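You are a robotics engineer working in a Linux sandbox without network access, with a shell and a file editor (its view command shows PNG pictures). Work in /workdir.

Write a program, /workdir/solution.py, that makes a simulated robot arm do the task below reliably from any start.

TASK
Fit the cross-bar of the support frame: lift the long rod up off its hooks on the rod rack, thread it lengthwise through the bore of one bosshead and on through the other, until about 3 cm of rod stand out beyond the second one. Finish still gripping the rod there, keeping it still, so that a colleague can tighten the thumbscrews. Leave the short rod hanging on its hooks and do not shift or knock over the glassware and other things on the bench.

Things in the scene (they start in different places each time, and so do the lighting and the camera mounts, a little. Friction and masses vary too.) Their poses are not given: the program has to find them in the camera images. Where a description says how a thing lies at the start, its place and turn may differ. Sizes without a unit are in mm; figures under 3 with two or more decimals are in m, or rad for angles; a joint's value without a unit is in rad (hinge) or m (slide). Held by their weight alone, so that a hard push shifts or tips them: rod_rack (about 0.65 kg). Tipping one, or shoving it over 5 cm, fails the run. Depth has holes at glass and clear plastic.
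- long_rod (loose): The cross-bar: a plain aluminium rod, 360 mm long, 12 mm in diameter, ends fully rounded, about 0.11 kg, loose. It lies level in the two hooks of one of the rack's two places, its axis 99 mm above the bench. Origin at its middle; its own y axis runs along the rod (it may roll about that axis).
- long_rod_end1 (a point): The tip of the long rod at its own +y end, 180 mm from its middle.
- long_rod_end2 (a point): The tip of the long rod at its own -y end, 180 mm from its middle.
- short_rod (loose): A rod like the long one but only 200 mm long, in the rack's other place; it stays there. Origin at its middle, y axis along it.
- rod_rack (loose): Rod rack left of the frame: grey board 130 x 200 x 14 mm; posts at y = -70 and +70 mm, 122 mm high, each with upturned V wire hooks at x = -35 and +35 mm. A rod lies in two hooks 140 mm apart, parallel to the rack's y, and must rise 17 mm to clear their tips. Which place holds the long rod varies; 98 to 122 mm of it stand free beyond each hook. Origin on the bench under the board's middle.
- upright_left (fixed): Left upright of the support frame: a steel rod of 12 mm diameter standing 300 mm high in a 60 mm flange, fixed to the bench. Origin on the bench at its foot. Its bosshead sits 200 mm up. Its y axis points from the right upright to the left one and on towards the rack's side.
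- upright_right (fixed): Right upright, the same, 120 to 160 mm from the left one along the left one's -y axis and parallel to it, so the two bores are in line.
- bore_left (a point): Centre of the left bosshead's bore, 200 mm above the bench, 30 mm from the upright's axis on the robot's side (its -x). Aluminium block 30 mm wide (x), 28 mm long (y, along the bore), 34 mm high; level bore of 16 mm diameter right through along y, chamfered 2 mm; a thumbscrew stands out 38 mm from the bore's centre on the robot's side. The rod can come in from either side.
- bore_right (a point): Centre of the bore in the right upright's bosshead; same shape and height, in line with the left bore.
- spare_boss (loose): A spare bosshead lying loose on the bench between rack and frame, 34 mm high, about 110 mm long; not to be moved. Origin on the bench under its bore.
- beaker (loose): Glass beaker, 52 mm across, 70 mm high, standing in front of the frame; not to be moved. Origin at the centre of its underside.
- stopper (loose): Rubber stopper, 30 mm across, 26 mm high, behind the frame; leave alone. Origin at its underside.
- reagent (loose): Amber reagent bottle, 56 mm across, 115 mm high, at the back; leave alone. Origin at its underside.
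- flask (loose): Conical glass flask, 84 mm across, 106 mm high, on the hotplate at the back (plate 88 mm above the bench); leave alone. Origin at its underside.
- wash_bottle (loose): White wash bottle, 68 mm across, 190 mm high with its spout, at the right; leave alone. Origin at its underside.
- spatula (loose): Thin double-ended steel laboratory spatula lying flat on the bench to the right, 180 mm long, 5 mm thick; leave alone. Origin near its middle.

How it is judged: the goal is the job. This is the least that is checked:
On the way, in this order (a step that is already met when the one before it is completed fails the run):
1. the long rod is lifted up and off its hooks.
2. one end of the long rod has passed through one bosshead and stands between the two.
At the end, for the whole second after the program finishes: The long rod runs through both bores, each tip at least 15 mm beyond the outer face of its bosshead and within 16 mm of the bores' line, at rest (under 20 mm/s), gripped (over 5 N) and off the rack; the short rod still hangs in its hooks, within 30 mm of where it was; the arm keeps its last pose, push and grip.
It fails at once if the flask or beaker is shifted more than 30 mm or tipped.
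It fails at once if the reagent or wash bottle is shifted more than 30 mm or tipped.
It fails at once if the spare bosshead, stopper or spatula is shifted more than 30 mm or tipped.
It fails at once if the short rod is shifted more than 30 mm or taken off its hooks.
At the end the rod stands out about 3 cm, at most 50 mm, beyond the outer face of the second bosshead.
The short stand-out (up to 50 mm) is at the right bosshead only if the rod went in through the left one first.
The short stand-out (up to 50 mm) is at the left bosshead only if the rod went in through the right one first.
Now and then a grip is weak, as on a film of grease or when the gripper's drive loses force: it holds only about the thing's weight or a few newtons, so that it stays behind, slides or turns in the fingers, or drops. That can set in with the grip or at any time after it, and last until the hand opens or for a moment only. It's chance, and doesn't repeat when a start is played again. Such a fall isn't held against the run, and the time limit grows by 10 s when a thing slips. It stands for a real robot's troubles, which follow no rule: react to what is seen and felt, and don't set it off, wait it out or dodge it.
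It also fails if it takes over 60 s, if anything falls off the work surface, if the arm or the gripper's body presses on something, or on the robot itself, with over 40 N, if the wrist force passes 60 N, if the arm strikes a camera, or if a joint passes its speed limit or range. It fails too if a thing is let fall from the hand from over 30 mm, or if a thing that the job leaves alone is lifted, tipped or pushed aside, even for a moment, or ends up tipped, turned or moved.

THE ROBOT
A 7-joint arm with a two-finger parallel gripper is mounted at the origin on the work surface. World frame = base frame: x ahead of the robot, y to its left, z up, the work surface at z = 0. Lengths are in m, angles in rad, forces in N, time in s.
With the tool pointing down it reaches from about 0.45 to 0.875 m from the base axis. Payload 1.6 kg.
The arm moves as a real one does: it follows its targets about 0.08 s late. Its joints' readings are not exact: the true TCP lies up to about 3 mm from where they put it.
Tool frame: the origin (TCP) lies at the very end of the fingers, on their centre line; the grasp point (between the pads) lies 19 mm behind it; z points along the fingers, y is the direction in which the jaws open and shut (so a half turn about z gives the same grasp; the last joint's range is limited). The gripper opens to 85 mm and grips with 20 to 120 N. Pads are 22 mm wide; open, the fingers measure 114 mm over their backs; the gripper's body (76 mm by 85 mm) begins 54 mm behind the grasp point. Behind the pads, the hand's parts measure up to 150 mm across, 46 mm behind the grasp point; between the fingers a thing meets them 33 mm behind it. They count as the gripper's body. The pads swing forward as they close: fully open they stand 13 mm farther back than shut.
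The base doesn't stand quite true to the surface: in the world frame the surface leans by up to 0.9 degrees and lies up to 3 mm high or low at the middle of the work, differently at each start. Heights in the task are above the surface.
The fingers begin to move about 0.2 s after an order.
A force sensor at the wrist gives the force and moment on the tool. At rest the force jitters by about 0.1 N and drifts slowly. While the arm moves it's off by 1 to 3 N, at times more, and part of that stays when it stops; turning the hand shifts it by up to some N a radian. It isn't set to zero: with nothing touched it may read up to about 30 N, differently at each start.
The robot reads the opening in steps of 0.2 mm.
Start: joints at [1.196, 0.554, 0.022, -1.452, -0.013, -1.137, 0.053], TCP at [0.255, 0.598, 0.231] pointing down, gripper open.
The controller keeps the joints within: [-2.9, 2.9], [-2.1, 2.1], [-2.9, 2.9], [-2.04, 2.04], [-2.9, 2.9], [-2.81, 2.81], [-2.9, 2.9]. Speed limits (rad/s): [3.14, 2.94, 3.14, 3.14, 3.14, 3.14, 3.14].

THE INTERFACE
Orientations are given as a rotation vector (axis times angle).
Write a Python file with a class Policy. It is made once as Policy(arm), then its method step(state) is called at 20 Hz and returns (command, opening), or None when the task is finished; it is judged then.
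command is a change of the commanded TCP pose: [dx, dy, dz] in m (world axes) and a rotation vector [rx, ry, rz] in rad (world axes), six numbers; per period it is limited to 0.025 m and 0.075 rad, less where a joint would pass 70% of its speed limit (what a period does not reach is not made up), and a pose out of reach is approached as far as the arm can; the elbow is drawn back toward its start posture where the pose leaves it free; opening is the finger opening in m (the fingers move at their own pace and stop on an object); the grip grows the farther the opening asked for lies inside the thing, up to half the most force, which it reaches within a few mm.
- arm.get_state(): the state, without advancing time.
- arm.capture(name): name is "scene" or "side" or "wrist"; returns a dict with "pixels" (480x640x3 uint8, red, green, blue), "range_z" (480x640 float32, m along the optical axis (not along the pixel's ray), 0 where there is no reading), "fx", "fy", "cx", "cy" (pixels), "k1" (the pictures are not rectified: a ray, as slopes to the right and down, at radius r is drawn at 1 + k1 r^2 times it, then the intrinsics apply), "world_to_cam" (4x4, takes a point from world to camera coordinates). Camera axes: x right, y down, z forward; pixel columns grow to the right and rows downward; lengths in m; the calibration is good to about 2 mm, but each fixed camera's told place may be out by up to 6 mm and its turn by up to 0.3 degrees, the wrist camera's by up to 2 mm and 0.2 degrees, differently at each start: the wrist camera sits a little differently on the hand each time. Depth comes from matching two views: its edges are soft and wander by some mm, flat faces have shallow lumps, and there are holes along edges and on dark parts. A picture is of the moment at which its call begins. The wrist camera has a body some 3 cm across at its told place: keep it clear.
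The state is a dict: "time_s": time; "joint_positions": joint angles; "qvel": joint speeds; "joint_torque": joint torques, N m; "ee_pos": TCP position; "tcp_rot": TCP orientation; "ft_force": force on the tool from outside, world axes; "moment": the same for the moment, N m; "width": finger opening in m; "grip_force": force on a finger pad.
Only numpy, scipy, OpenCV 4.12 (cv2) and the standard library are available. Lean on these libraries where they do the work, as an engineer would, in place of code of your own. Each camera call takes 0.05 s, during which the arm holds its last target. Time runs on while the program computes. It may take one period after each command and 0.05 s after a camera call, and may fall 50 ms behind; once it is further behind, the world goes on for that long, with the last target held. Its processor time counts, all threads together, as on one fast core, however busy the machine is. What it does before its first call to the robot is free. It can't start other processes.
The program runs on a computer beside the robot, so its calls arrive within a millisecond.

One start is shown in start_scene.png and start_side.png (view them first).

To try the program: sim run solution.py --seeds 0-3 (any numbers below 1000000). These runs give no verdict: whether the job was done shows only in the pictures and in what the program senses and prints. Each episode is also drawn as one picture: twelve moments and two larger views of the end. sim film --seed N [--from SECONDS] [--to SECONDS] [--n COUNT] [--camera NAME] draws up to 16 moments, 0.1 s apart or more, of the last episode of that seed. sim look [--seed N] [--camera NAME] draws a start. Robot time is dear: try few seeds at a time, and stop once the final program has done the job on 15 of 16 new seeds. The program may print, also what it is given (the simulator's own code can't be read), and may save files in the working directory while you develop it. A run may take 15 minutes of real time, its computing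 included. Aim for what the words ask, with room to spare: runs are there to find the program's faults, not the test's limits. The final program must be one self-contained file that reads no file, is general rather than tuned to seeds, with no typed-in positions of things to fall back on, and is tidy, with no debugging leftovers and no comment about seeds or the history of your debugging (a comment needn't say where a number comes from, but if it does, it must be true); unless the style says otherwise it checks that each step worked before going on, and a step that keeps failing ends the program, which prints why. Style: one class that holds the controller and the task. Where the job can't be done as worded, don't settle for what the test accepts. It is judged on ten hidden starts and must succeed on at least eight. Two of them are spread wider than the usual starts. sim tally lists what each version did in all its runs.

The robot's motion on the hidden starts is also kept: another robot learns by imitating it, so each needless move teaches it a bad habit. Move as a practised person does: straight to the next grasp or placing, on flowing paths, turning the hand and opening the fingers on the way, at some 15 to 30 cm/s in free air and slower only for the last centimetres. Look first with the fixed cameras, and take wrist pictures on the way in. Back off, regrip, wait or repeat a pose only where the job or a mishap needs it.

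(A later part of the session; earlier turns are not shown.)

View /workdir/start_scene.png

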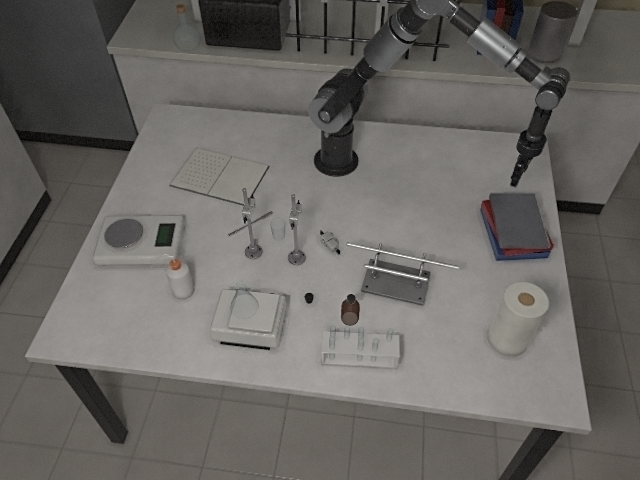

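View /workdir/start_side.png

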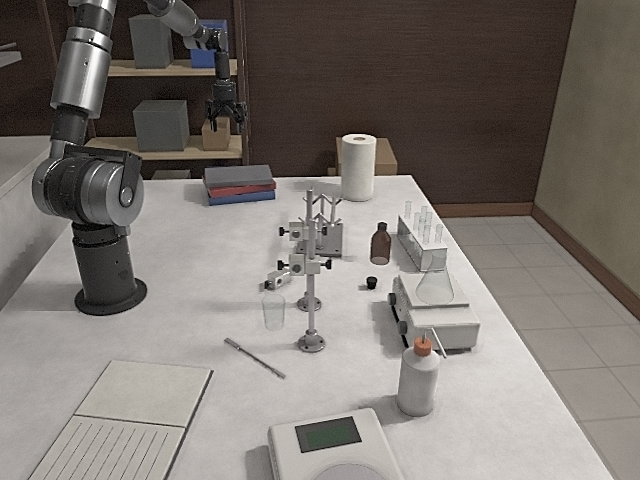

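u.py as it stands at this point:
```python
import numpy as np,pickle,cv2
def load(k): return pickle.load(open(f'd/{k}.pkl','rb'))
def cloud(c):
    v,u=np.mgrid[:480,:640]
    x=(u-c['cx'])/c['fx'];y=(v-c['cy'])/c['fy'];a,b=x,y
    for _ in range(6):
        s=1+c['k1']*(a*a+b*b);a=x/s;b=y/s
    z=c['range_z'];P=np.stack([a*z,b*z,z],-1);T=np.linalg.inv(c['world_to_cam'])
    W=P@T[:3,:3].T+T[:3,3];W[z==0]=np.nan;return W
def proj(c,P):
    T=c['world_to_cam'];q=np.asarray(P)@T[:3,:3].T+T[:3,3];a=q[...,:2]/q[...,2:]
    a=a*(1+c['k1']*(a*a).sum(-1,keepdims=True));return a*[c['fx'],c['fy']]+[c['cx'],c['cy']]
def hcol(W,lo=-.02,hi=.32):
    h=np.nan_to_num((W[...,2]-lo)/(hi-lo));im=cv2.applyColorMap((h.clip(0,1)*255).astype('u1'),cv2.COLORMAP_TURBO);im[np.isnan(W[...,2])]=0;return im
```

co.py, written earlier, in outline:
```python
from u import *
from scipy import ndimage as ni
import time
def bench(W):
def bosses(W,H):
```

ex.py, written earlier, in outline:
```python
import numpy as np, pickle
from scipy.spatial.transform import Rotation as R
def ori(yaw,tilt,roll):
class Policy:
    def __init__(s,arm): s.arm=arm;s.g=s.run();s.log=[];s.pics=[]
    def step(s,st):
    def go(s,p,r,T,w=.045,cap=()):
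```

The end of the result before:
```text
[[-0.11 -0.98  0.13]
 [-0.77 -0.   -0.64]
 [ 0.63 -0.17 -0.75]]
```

```bash
cd /workdir; sim run ex.py --seeds 5; ls pics; python3 -c "
from u import *
L,P=load('ex')
for st,p,r in L[::10]: print(round(st['time_s'],2),st['joint_positions'].round(2),((st['ee_pos']-p)*1e3).round(1) if p is not None else '',st['ft_force'].round(1),st['moment'].round(2),st['width'])
print(len(P))
ims=[np.hstack([c['pixels'][...,::-1],hcol(cloud(c))]) for s,c in P]
cv2.imwrite('a.png',cv2.resize(np.vstack([np.hstack(ims[i*2:i*2+2]) for i in range(4)]),None,fx=.78,fy=.78,interpolation=cv2.INTER_AREA))
"
```

View /workdir/a.png

```text
seed 5: ran (13.7 s)
  peaks (forces smoothed over 0.04 s; joint_speed as a share of its limit): {'wrist_N': 1.33, 'joint_speed': 0.59}
seed 5 drawn, picture: /workdir/pics/film_13_5.png
1 run
film_13_5.png
0.0 [ 1.2   0.55  0.02 -1.45 -0.01 -1.14  0.05]  [  2.1 -10.7  -2.1] [-0.64 -0.21  0.44] 0.085314
0.5 [ 1.22  0.54 -0.03 -1.48 -0.03 -1.11  0.16] [-4.3  4.7  0.4] [ 1.2 -9.9 -3. ] [-0.65 -0.2   0.4 ] 0.045549
1.0 [ 1.3   0.54 -0.19 -1.53 -0.1  -1.05  0.53] [-7.9  8.   2. ] [-0.2 -8.9 -0.2] [-0.72 -0.07  0.26] 0.045067
1.5 [ 1.39  0.6  -0.39 -1.54 -0.18 -1.05  1.04] [-10.2   9.1   1. ] [  1.1 -11.6  -1.9] [-0.68  0.05  0.02] 0.045067
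2.05 [ 1.36  0.75 -0.55 -1.45 -0.2  -1.15  1.55] [-6.6  6.6  0.3] [  4.3 -11.1  -1.6] [-0.49  0.09 -0.25] 0.045067
2.6 [ 1.23  0.88 -0.62 -1.3  -0.17 -1.31  1.95] [-4.9  5.3  0.3] [  3.6 -10.8  -1.6] [-0.28  0.06 -0.39] 0.045067
3.15 [ 1.08  0.95 -0.61 -1.16 -0.15 -1.46  2.24] [-2.1  2.1  1.5] [  2.3 -12.2  -2.1] [-0.16  0.01 -0.38] 0.045067
3.65 [ 1.01  0.96 -0.56 -1.11 -0.17 -1.51  2.36] [-0.1  1.5  1.8] [  2.5 -10.1  -2.4] [-0.1  -0.01 -0.38] 0.045067
4.2 [ 0.97  0.98 -0.49 -1.17 -0.21 -1.42  2.41] [-1.4  3.7 10.3] [  2.2 -10.8  -0.8] [-0.13 -0.01 -0.39] 0.045067
4.7 [ 0.93  1.   -0.44 -1.22 -0.25 -1.36  2.45] [ 0.2 -0.1 -0.8] [  2.4 -11.   -2.2] [-0.1  -0.01 -0.39] 0.045067
5.25 [ 0.9   0.99 -0.39 -1.22 -0.29 -1.37  2.46] [-1.4 -0.  -3.2] [  2.1 -10.6  -2.1] [-0.1  -0.   -0.39] 0.045067
5.75 [ 0.83  0.96 -0.31 -1.13 -0.31 -1.51  2.35] [-0.4  0.1 -3.9] [ 2.9 -9.6 -1.8] [-0.17 -0.06 -0.32] 0.045067
6.25 [ 0.79  0.95 -0.26 -1.09 -0.32 -1.58  2.3 ] [0.6 0.8 0.6] [  2.6 -10.9  -2.4] [-0.2  -0.11 -0.28] 0.045067
6.8 [ 0.78  0.93 -0.25 -1.13 -0.34 -1.55  2.31] [ 0.3 11.4 -0.9] [  2.  -10.9  -2.6] [-0.15 -0.12 -0.29] 0.045067
7.35 [ 0.73  0.84 -0.28 -1.32 -0.37 -1.41  2.27] [ 0.7 10.1  0.6] [  2.6 -11.1  -1.3] [-0.22 -0.11 -0.28] 0.045067
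7.85 [ 0.7   0.81 -0.29 -1.38 -0.39 -1.36  2.26] [ 1.   6.7 -0.4] [  2.8 -11.5  -2.7] [-0.19 -0.12 -0.29] 0.031812
8.35 [ 0.66  0.77 -0.31 -1.48 -0.41 -1.29  2.24] [1.  5.4 0.6] [  3.1 -10.6  -2.1] [-0.2  -0.13 -0.29] 0.01205
8.85 [ 0.65  0.76 -0.31 -1.5  -0.43 -1.27  2.23] [0.5 0.3 0.4] [  2.7 -11.   -1.9] [-0.19 -0.11 -0.29] 0.01205
9.4 [ 0.65  0.72 -0.28 -1.53 -0.42 -1.29  2.19] [ 7.5 -1.  -2.1] [  3.1 -10.   -3.3] [-0.21 -0.16 -0.25] 0.01205
9.9 [ 0.65  0.61 -0.23 -1.63 -0.37 -1.35  2.04] [10.1 -2.2 -2.3] [ 2.5 -9.4 -1.6] [-0.33 -0.23 -0.2 ] 0.01205
10.4 [ 0.66  0.52 -0.19 -1.69 -0.32 -1.42  1.91] [ 3.6 -0.3 -0.4] [  1.8 -10.9  -2. ] [-0.41 -0.31 -0.12] 0.01205
10.9 [ 0.69  0.49 -0.2  -1.76 -0.32 -1.36  1.94] [4.9 0.8 2.3] [  1.8 -11.   -1.9] [-0.42 -0.3  -0.13] 0.01205
11.4 [ 0.82  0.39 -0.25 -1.97 -0.36 -1.17  2.14] [6.4 0.8 3.9] [  2.3 -10.7  -2.8] [-0.41 -0.16 -0.26] 0.01205
11.9 [ 1.36  0.55 -0.83 -2.04 -0.1  -0.93  2.02] [2.  0.2 2.5] [  2.3 -11.9  -2.2] [-0.35 -0.05 -0.37] 0.01205
12.4 [ 1.42  0.61 -0.92 -2.04 -0.02 -0.91  1.95] [-0.2  0.1  0.7] [  2.7 -11.1  -1.8] [-0.37 -0.04 -0.38] 0.01205
8
```

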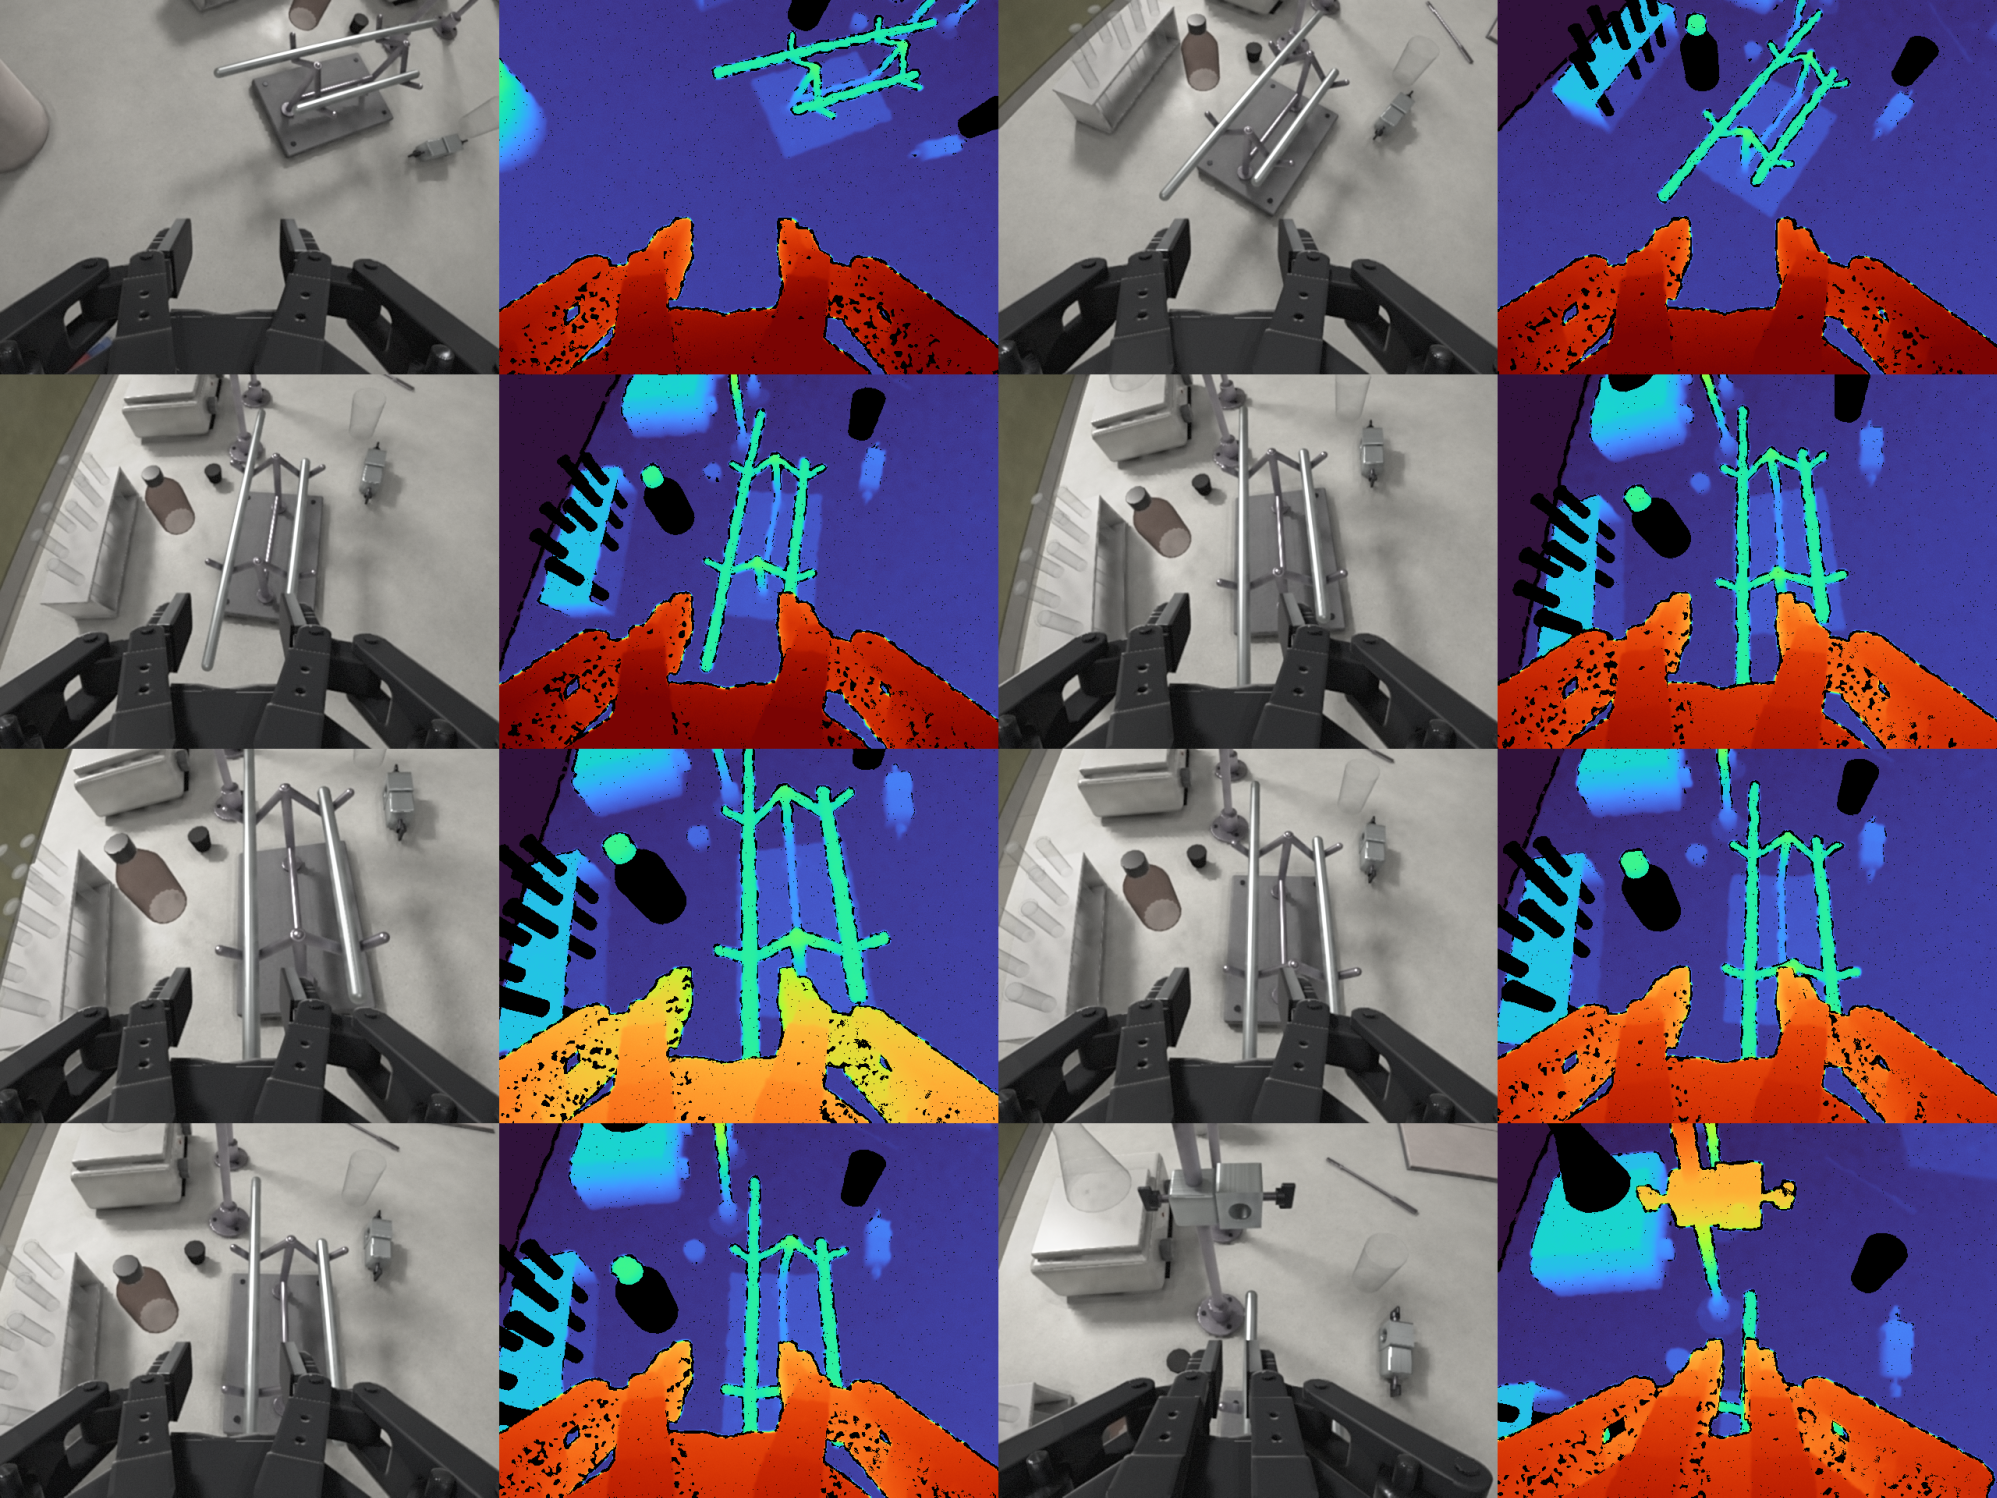

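```bash
cd /workdir; cat > kin.py <<'E'
from u import *
from scipy.spatial.transform import Rotation as R
import itertools
L,P=load('ex')
Q=np.array([s['joint_positions'] for s,_,_ in L]);X=np.array([s['ee_pos'] for s,_,_ in L]);RR=R.from_rotvec([s['tcp_rot'] for s,_,_ in L])
best=[]
for sg in itertools.product((1,-1),repeat=7):
    r=R.identity(len(Q));rs=[r]
    for i,a in enumerate('zyzyzyz'): r=r*R.from_euler(a,sg[i]*Q[:,i]);rs.append(r)
    e=(r.inv()*RR);m=e.mean();best.append(((e*m.inv()).magnitude().max(),sg,m.as_rotvec(),rs))
best.sort(key=lambda b:b[0]);print([b[:3] for b in best[:3]])
rs=best[0][3]
A=np.concatenate([r.as_matrix() for r in rs],2)
cols=[2, 3,4, 8, 9,10,6,7, 14,12,13,15,16,18,19,23,21,22]
for cols in ([2,8,14,23],[2,8,14,23,9,12,3,6,18,15],[2,8,14,23,4,10,16,9,12,3,6,18,15]):
  M=A[:,:,cols].reshape(-1,len(cols));x=np.linalg.lstsq(M,X.ravel(),rcond=None)[0];print([(c//3,'xyz'[c%3],round(v,4)) for c,v in zip(cols,x)],abs(M@x-X.ravel()).max())
from co import bench
for s,c in P:
    W=cloud(c);pl=bench(W);H=W[...,2]-W[...,:2]@pl[:2]-pl[2];k=abs(H)<.006
    print(pl.round(4),round(pl@[.6,0,1],4),H[k].std().round(4))
ims=[]
for i in (4,7):
    W=cloud(P[i][1]);pl=bench(W);H=W[...,2]-W[...,:2]@pl[:2]-pl[2];W[...,2]=H
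    ims.append(np.hstack([hcol(W,-.005,.005),hcol(W,.09,.11) if i==4 else hcol(W,.18,.225),P[i][1]['pixels'][...,::-1]]))
cv2.imwrite('a.png',np.vstack(ims))
E
python3 kin.py
```

View /workdir/a.png

View /workdir/pics/film_13_5.png

```text
[(np.float64(1.047535769082695e-15), (1, 1, 1, -1, 1, -1, 1), array([-4.65771519e-17, -0.00000000e+00,  3.14141589e+00])), (np.float64(0.5161458246048153), (1, 1, 1, -1, -1, -1, 1), array([-0.59525762,  0.3903222 ,  2.94220631])), (np.float64(0.8269091745326553), (1, -1, 1, 1, -1, 1, 1), array([-1.03842526, -0.28739298,  2.64622724]))]
[(0, 'z', np.float64(0.3652)), (2, 'z', np.float64(0.4849)), (4, 'z', np.float64(0.4304)), (7, 'z', np.float64(0.3364))] 0.04049685475797524
[(0, 'z', np.float64(0.3762)), (2, 'z', np.float64(0.4562)), (4, 'z', np.float64(0.4636)), (7, 'z', np.float64(0.2587)), (3, 'x', np.float64(0.0087)), (4, 'x', np.float64(-0.0104)), (1, 'x', np.float64(0.0376)), (2, 'x', np.float64(-0.0151)), (6, 'x', np.float64(0.0283)), (5, 'x', np.float64(0.0824))] 0.03115572694733626
[(0, 'z', np.float64(0.281)), (2, 'z', np.float64(0.5116)), (4, 'z', np.float64(0.4172)), (7, 'z', np.float64(0.3085)), (1, 'y', np.float64(0.0827)), (3, 'y', np.float64(-0.0644)), (5, 'y', np.float64(-0.0459)), (3, 'x', np.float64(-0.0)), (4, 'x', np.float64(-0.0)), (1, 'x', np.float64(-0.0)), (2, 'x', np.float64(-0.0)), (6, 'x', np.float64(-0.0)), (5, 'x', np.float64(-0.0))] 8.881784197001252e-16
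[-0.0085  0.0099  0.0008] -0.0043 0.001
[-0.0086  0.0113  0.0009] -0.0042 0.0011
[-0.0083  0.0138  0.0009] -0.0041 0.0012
[-0.0073  0.0153  0.0007] -0.0037 0.0013
[-0.006   0.0159  0.0003] -0.0033 0.0014
[-0.008   0.0162  0.0013] -0.0034 0.0012
[-0.0077  0.0165  0.0013] -0.0033 0.0012
[-0.0094  0.0149  0.0021] -0.0035 0.0012
```

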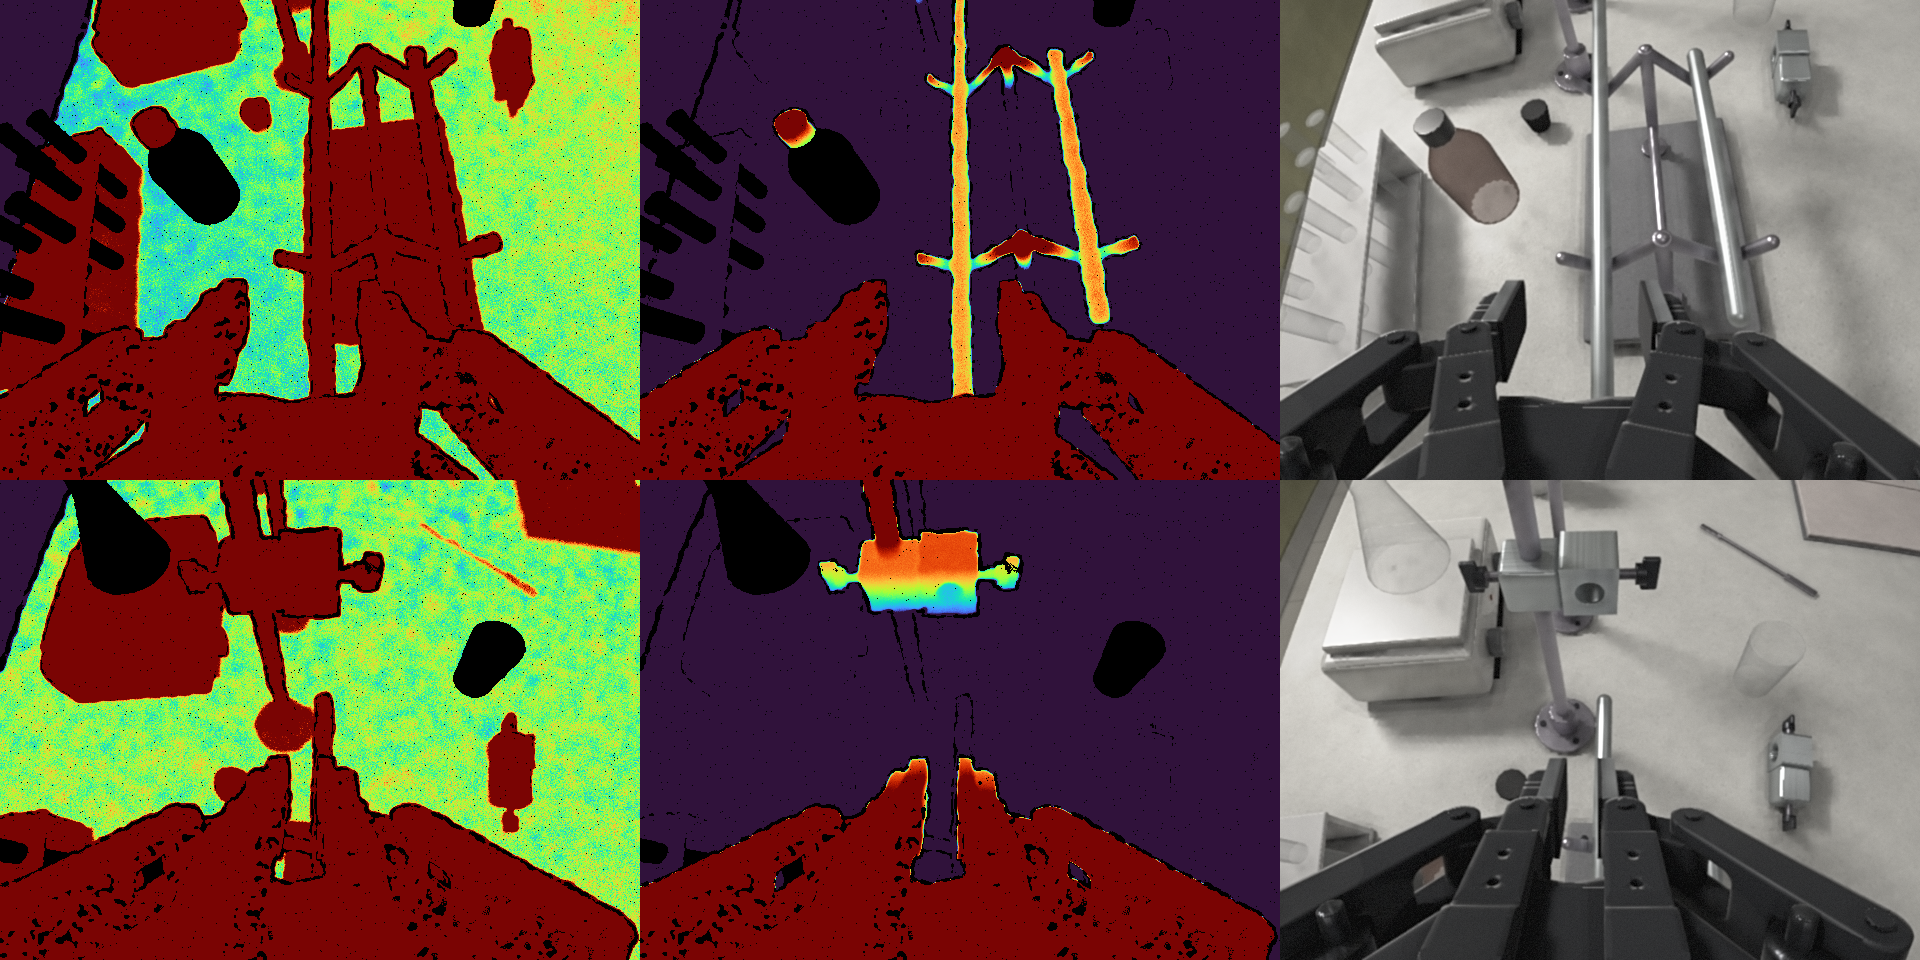

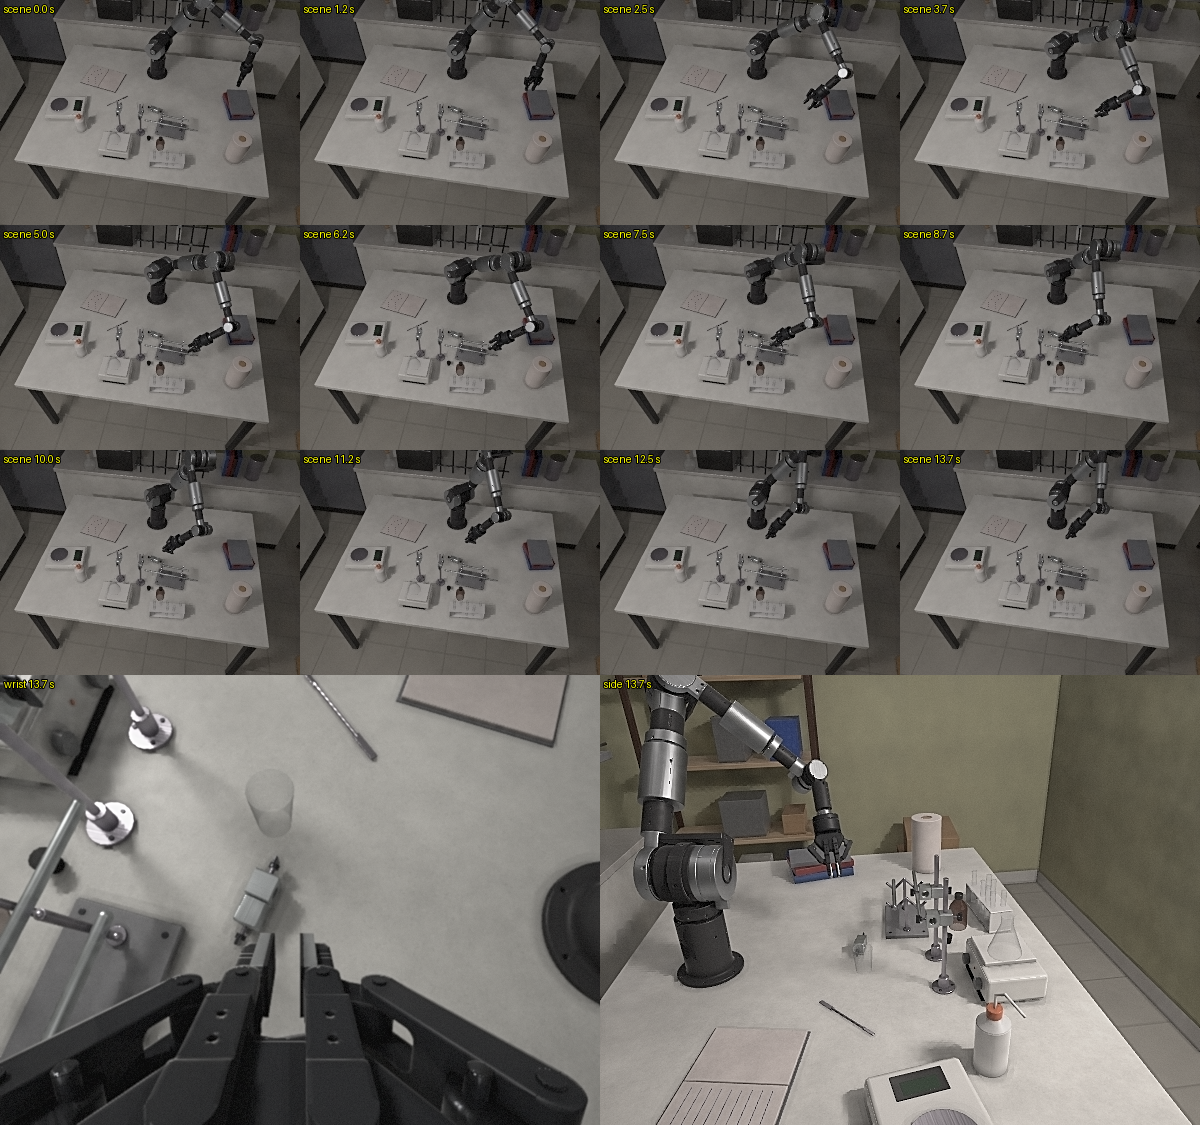

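```bash
cd /workdir; cat > t1.py <<'E'
from u import *
from co import bench
from scipy.spatial.transform import Rotation as R
L,P=load('ex')
def scat(A,rng,n=380):
    im=np.full((n,n,3),255,'u1');q=((A/rng+1)*n/2).astype(int);k=((q>=0)&(q<n)).all(1);im[n-1-q[k,1],q[k,0]]=0;cv2.rectangle(im,(0,0),(n-1,n-1),(255,0,0));return im
rows=[[],[],[]]
for i in (2,3,4,6,7):
    s,c=P[i];W=cloud(c);pl=bench(W);X=W.reshape(-1,3);X=X[np.isfinite(X[:,0])];H=X[:,2]-X[:,:2]@pl[:2]-pl[2]
    F=X[:,:2]+H[:,None]*pl[:2]
    for j,p in enumerate(([.615,-.037],[.60,-.18])):
        k=(np.linalg.norm(F-p,axis=1)<.03)&(H>.035)&(H<.17)
        if k.sum():m=np.median(F[k],0);print(i,j,k.sum(),m.round(4),H[k].max().round(3))
        else:m=np.array(p)
        im=scat(F[k]-m,.025);cv2.circle(im,(190,190),46,(0,0,255));rows[j].append(im)
    if i==7:
        k=(np.linalg.norm(F-[.615,-.037],axis=1)<.07);rows[2].append(scat(np.c_[F[k,0]-.615,H[k]-.12],.13));continue
    if i==6:
        s,c=P[7];X=cloud(c).reshape(-1,3);X=X[np.isfinite(X[:,0])];T=R.from_rotvec(s['tcp_rot']).inv().apply(X-s['ee_pos']);k=T[:,2]<.003
        rows[2].append(scat(T[k][:,[1,2]]+[0,.04],.08));continue
    if i==3:
        T=R.from_rotvec(s['tcp_rot']).inv().apply(X-s['ee_pos']);k=T[:,2]<.003
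        rows[2].append(scat(T[k][:,[1,2]]+[0,.04],.08));continue
    if i==2:
        T=R.from_rotvec(s['tcp_rot']).inv().apply(X-s['ee_pos']);k=T[:,2]<.003
        rows[2].append(scat(T[k][:,[0,2]]+[0,.04],.08));continue
    k=(abs(H-.099)<.03)&(abs(X[:,1]-.16)<.04)&(abs(X[:,0]-.6)<.025);Q=X[k];a=np.polyfit(Q[:,1],Q[:,0],1);im=scat(np.c_[Q[:,0]-np.polyval(a,Q[:,1]),H[k]-.099],.025);cv2.circle(im,(190,190),46,(0,0,255));rows[2].append(im)
cv2.imwrite('a.png',np.vstack([np.hstack(r) for r in rows]))
t=np.array([s['time_s'] for s,_,_ in L[1:]]);X=np.array([s['ee_pos'] for s,_,_ in L[1:]]);C=np.array([p for _,p,_ in L[1:]])
tt=np.sort(np.r_[t,t[1:][np.diff(t)>.07]-.05]);CC=C[np.searchsorted(t,tt+1e-6,side='right')-1]
for tau in (.04,.05,.06,.07,.08):
    E=X-np.stack([np.interp(t-tau,tt,CC[:,i]) for i in range(3)],1);print(tau,(E[:200].std(0)*1e3).round(2))
M=np.array([R.from_rotvec(s['tcp_rot']).inv().apply(s['moment']) for s,_,_ in L]);F=np.array([R.from_rotvec(s['tcp_rot']).inv().apply(s['ft_force']) for s,_,_ in L])
print(np.c_[F,M][::12].round(2));print(np.c_[F,M][120:150].round(3))
E
python3 t1.py
cat > ik.py <<'E'
import numpy as np
from scipy.spatial.transform import Rotation as R
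from ex import ori
off=np.array([[0,0,.281],[0,.0827,0],[0,0,.5116],[0,-.0644,0],[0,0,.4172],[0,-.0459,0],[0,0,0],[0,0,.3085]]);sg=(1,1,1,-1,1,-1,1)
def fk(q):
    r=np.eye(3);p=off[0].copy();ax=[];ps=[]
    for i,a in enumerate('zyzyzyz'):
        ax.append(r[:,'xyz'.index(a)]*sg[i]);ps.append(p.copy());r=r@R.from_euler(a,sg[i]*q[i]).as_matrix();p=p+r@off[i+1]
    return p,R.from_matrix(r)*R.from_euler('z',np.pi),np.array([np.r_[np.cross(a,p-o),a] for a,o in zip(ax,ps)]).T
q0=np.array([1.196,.554,.022,-1.452,-.013,-1.137,.053])
def go(p,r,n=40,k=.03):
    q=q0.copy();p0,r0,_=fk(q);dv=(r*r0.inv()).as_rotvec()
    if dv[2]>0: dv=dv-2*np.pi*dv/np.linalg.norm(dv)
    for i in range(1,n+12):
        u=min(i/n,1);a,b,J=fk(q);e=np.r_[p0+u*(p-p0)-a,(R.from_rotvec(dv*u)*r0*b.inv()).as_rotvec()];Ji=np.linalg.pinv(J,1e-3)
        q+=Ji@e+k*(np.eye(7)-Ji@J)@((q0-q)*[0,0,1,0,0,0,0])
    return q
if __name__=='__main__':
  print(go(np.array([.6,.27,.15]),ori(-6,40,-10)).round(2))
  for p in ([.45,.42],[.65,.42],[.45,.2],[.7,.2]):
    for yaw in (-22,0,22):
        print(p,yaw,[ (go(np.r_[p,.09],ori(yaw,45,ro))[[3,6]].round(2).tolist()) for ro in (-15,0,15)])
E
python3 ik.py
```

View /workdir/a.png

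```text
2 0 713 [ 0.6081 -0.0333] 0.146
2 1 88 [ 0.6003 -0.1788] 0.053
3 0 774 [ 0.6083 -0.0326] 0.146
3 1 109 [ 0.6012 -0.1783] 0.053
4 0 594 [ 0.609  -0.0325] 0.093
6 0 1209 [ 0.6095 -0.0315] 0.16
6 1 168 [ 0.6001 -0.1745] 0.077
7 0 1480 [ 0.6081 -0.0309] 0.17
7 1 585 [ 0.6012 -0.1758] 0.169
0.04 [2.42 2.11 1.31]
0.05 [1.74 1.6  1.02]
0.06 [1.08 1.1  0.8 ]
0.07 [0.52 0.67 0.72]
0.08 [0.58 0.55 0.81]
[[-9.020e+00  6.150e+00  2.090e+00 -4.500e-01 -5.100e-01 -4.400e-01]
 [-7.890e+00  6.940e+00  2.540e+00 -5.000e-01 -4.500e-01 -4.300e-01]
 [-3.880e+00  7.700e+00  1.930e+00 -6.100e-01 -2.300e-01 -3.300e-01]
 [ 2.770e+00  1.041e+01  6.960e+00 -6.000e-01  4.000e-02 -9.000e-02]
 [ 8.640e+00  5.000e+00  8.040e+00 -4.300e-01  2.100e-01  1.500e-01]
 [ 7.870e+00 -1.700e+00  9.710e+00 -2.400e-01  2.000e-01  2.700e-01]
 [ 6.750e+00 -3.540e+00  8.850e+00 -2.400e-01  1.900e-01  2.900e-01]
 [ 6.050e+00 -4.300e+00  8.810e+00 -2.100e-01  1.800e-01  3.000e-01]
 [ 6.110e+00 -2.900e+00  8.760e+00 -2.200e-01  1.800e-01  3.000e-01]
 [ 6.300e+00 -2.180e+00  9.070e+00 -1.500e-01  1.800e-01  3.100e-01]
 [ 6.680e+00 -3.360e+00  8.720e+00 -9.000e-02  1.900e-01  3.000e-01]
 [ 5.100e+00 -3.740e+00  9.420e+00 -9.000e-02  1.700e-01  3.000e-01]
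 [ 7.730e+00 -2.360e+00  8.760e+00 -9.000e-02  2.100e-01  3.100e-01]
 [ 7.540e+00 -3.620e+00  9.300e+00 -7.000e-02  1.800e-01  3.100e-01]
 [ 6.890e+00 -4.020e+00  8.400e+00 -9.000e-02  1.800e-01  3.100e-01]
 [ 5.660e+00 -3.710e+00  8.700e+00 -3.000e-02  1.900e-01  3.100e-01]
 [ 8.620e+00 -1.060e+00  6.830e+00  4.000e-02  3.300e-01  3.400e-01]
 [ 8.870e+00 -1.750e+00  6.930e+00  1.100e-01  4.200e-01  3.300e-01]
 [ 8.990e+00 -1.630e+00  7.100e+00 -1.000e-02  4.000e-01  3.300e-01]
 [ 9.380e+00  4.600e-01  7.530e+00 -2.000e-01  3.700e-01  3.100e-01]
 [ 9.010e+00 -7.000e-01  7.250e+00 -2.100e-01  3.700e-01  3.200e-01]]
[[ 6.683 -3.36   8.724 -0.087  0.189  0.298]
 [ 6.736 -3.127  8.643 -0.085  0.192  0.314]
 [ 6.812 -3.522  8.854 -0.089  0.195  0.312]
 [ 6.678 -3.348  8.843 -0.097  0.174  0.302]
 [ 6.735 -3.713  8.694 -0.069  0.188  0.301]
 [ 6.65  -3.43   8.535 -0.073  0.166  0.311]
 [ 6.021 -3.43   8.141 -0.084  0.16   0.297]
 [ 6.186 -4.263  7.344 -0.074  0.172  0.309]
 [ 6.686 -3.028  6.505 -0.072  0.161  0.312]
 [ 7.853 -3.554  9.174 -0.078  0.144  0.312]
 [ 6.541 -2.737  8.834 -0.087  0.145  0.307]
 [ 4.669 -4.461  8.845 -0.091  0.158  0.305]
 [ 5.1   -3.738  9.42  -0.09   0.166  0.3  ]
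 [ 4.763 -3.74   9.365 -0.077  0.158  0.299]
 [ 7.494 -3.452  7.758 -0.1    0.236  0.313]
 [ 6.456 -2.596  7.669 -0.053  0.136  0.312]
 [ 6.313 -1.446  7.628 -0.095  0.121  0.302]
 [ 5.928 -1.531  7.438 -0.105  0.17   0.301]
 [ 8.693 -3.786  8.18  -0.094  0.191  0.304]
 [ 7.856 -3.025  8.246 -0.098  0.178  0.293]
 [ 7.498 -3.414  7.967 -0.084  0.212  0.298]
 [ 9.432 -4.032  9.576 -0.084  0.197  0.313]
 [ 8.055 -3.548  9.247 -0.086  0.209  0.303]
 [ 7.516 -4.827  8.676 -0.057  0.197  0.294]
 [ 7.735 -2.357  8.757 -0.092  0.21   0.306]
 [ 6.963 -3.334  9.019 -0.105  0.206  0.291]
 [ 6.801 -3.454  8.401 -0.064  0.18   0.307]
 [ 6.951 -3.562  8.549 -0.067  0.175  0.304]
 [ 5.854 -3.401  8.287 -0.086  0.169  0.312]
 [ 6.753 -3.574  7.75  -0.086  0.166  0.306]]
[ 0.98  1.05 -0.57 -1.19 -0.14 -1.34  2.38]
[0.45, 0.42] -22 [[-0.99, 2.86], [-0.93, 2.69], [-0.83, 2.54]]
[0.45, 0.42] 0 [[-1.21, 2.64], [-1.1, 2.45], [-0.96, 2.27]]
[0.45, 0.42] 22 [[-1.44, 2.44], [-1.31, 2.25], [-1.16, 2.06]]
[0.65, 0.42] -22 [[0.18, 2.71], [0.61, 2.82], [-0.25, 2.21]]
[0.65, 0.42] 0 [[-0.67, 2.48], [-0.38, 2.27], [-5.76, -4.64]]
[0.65, 0.42] 22 [[-1.05, 2.27], [-0.84, 2.06], [-0.55, 1.85]]
[0.45, 0.2] -22 [[-1.55, 2.67], [-1.47, 2.46], [-1.37, 2.27]]
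[0.45, 0.2] 0 [[-1.74, 2.5], [-1.63, 2.3], [-1.52, 2.1]]
[0.45, 0.2] 22 [[-1.94, 2.28], [-1.83, 2.14], [-1.7, 1.96]]
[0.7, 0.2] -22 [[-0.82, 2.54], [-0.62, 2.35], [-0.3, 2.17]]
[0.7, 0.2] 0 [[-1.14, 2.32], [-0.96, 2.12], [-0.73, 1.93]]
[0.7, 0.2] 22 [[-1.41, 2.05], [-1.26, 1.91], [-1.07, 1.74]]
```

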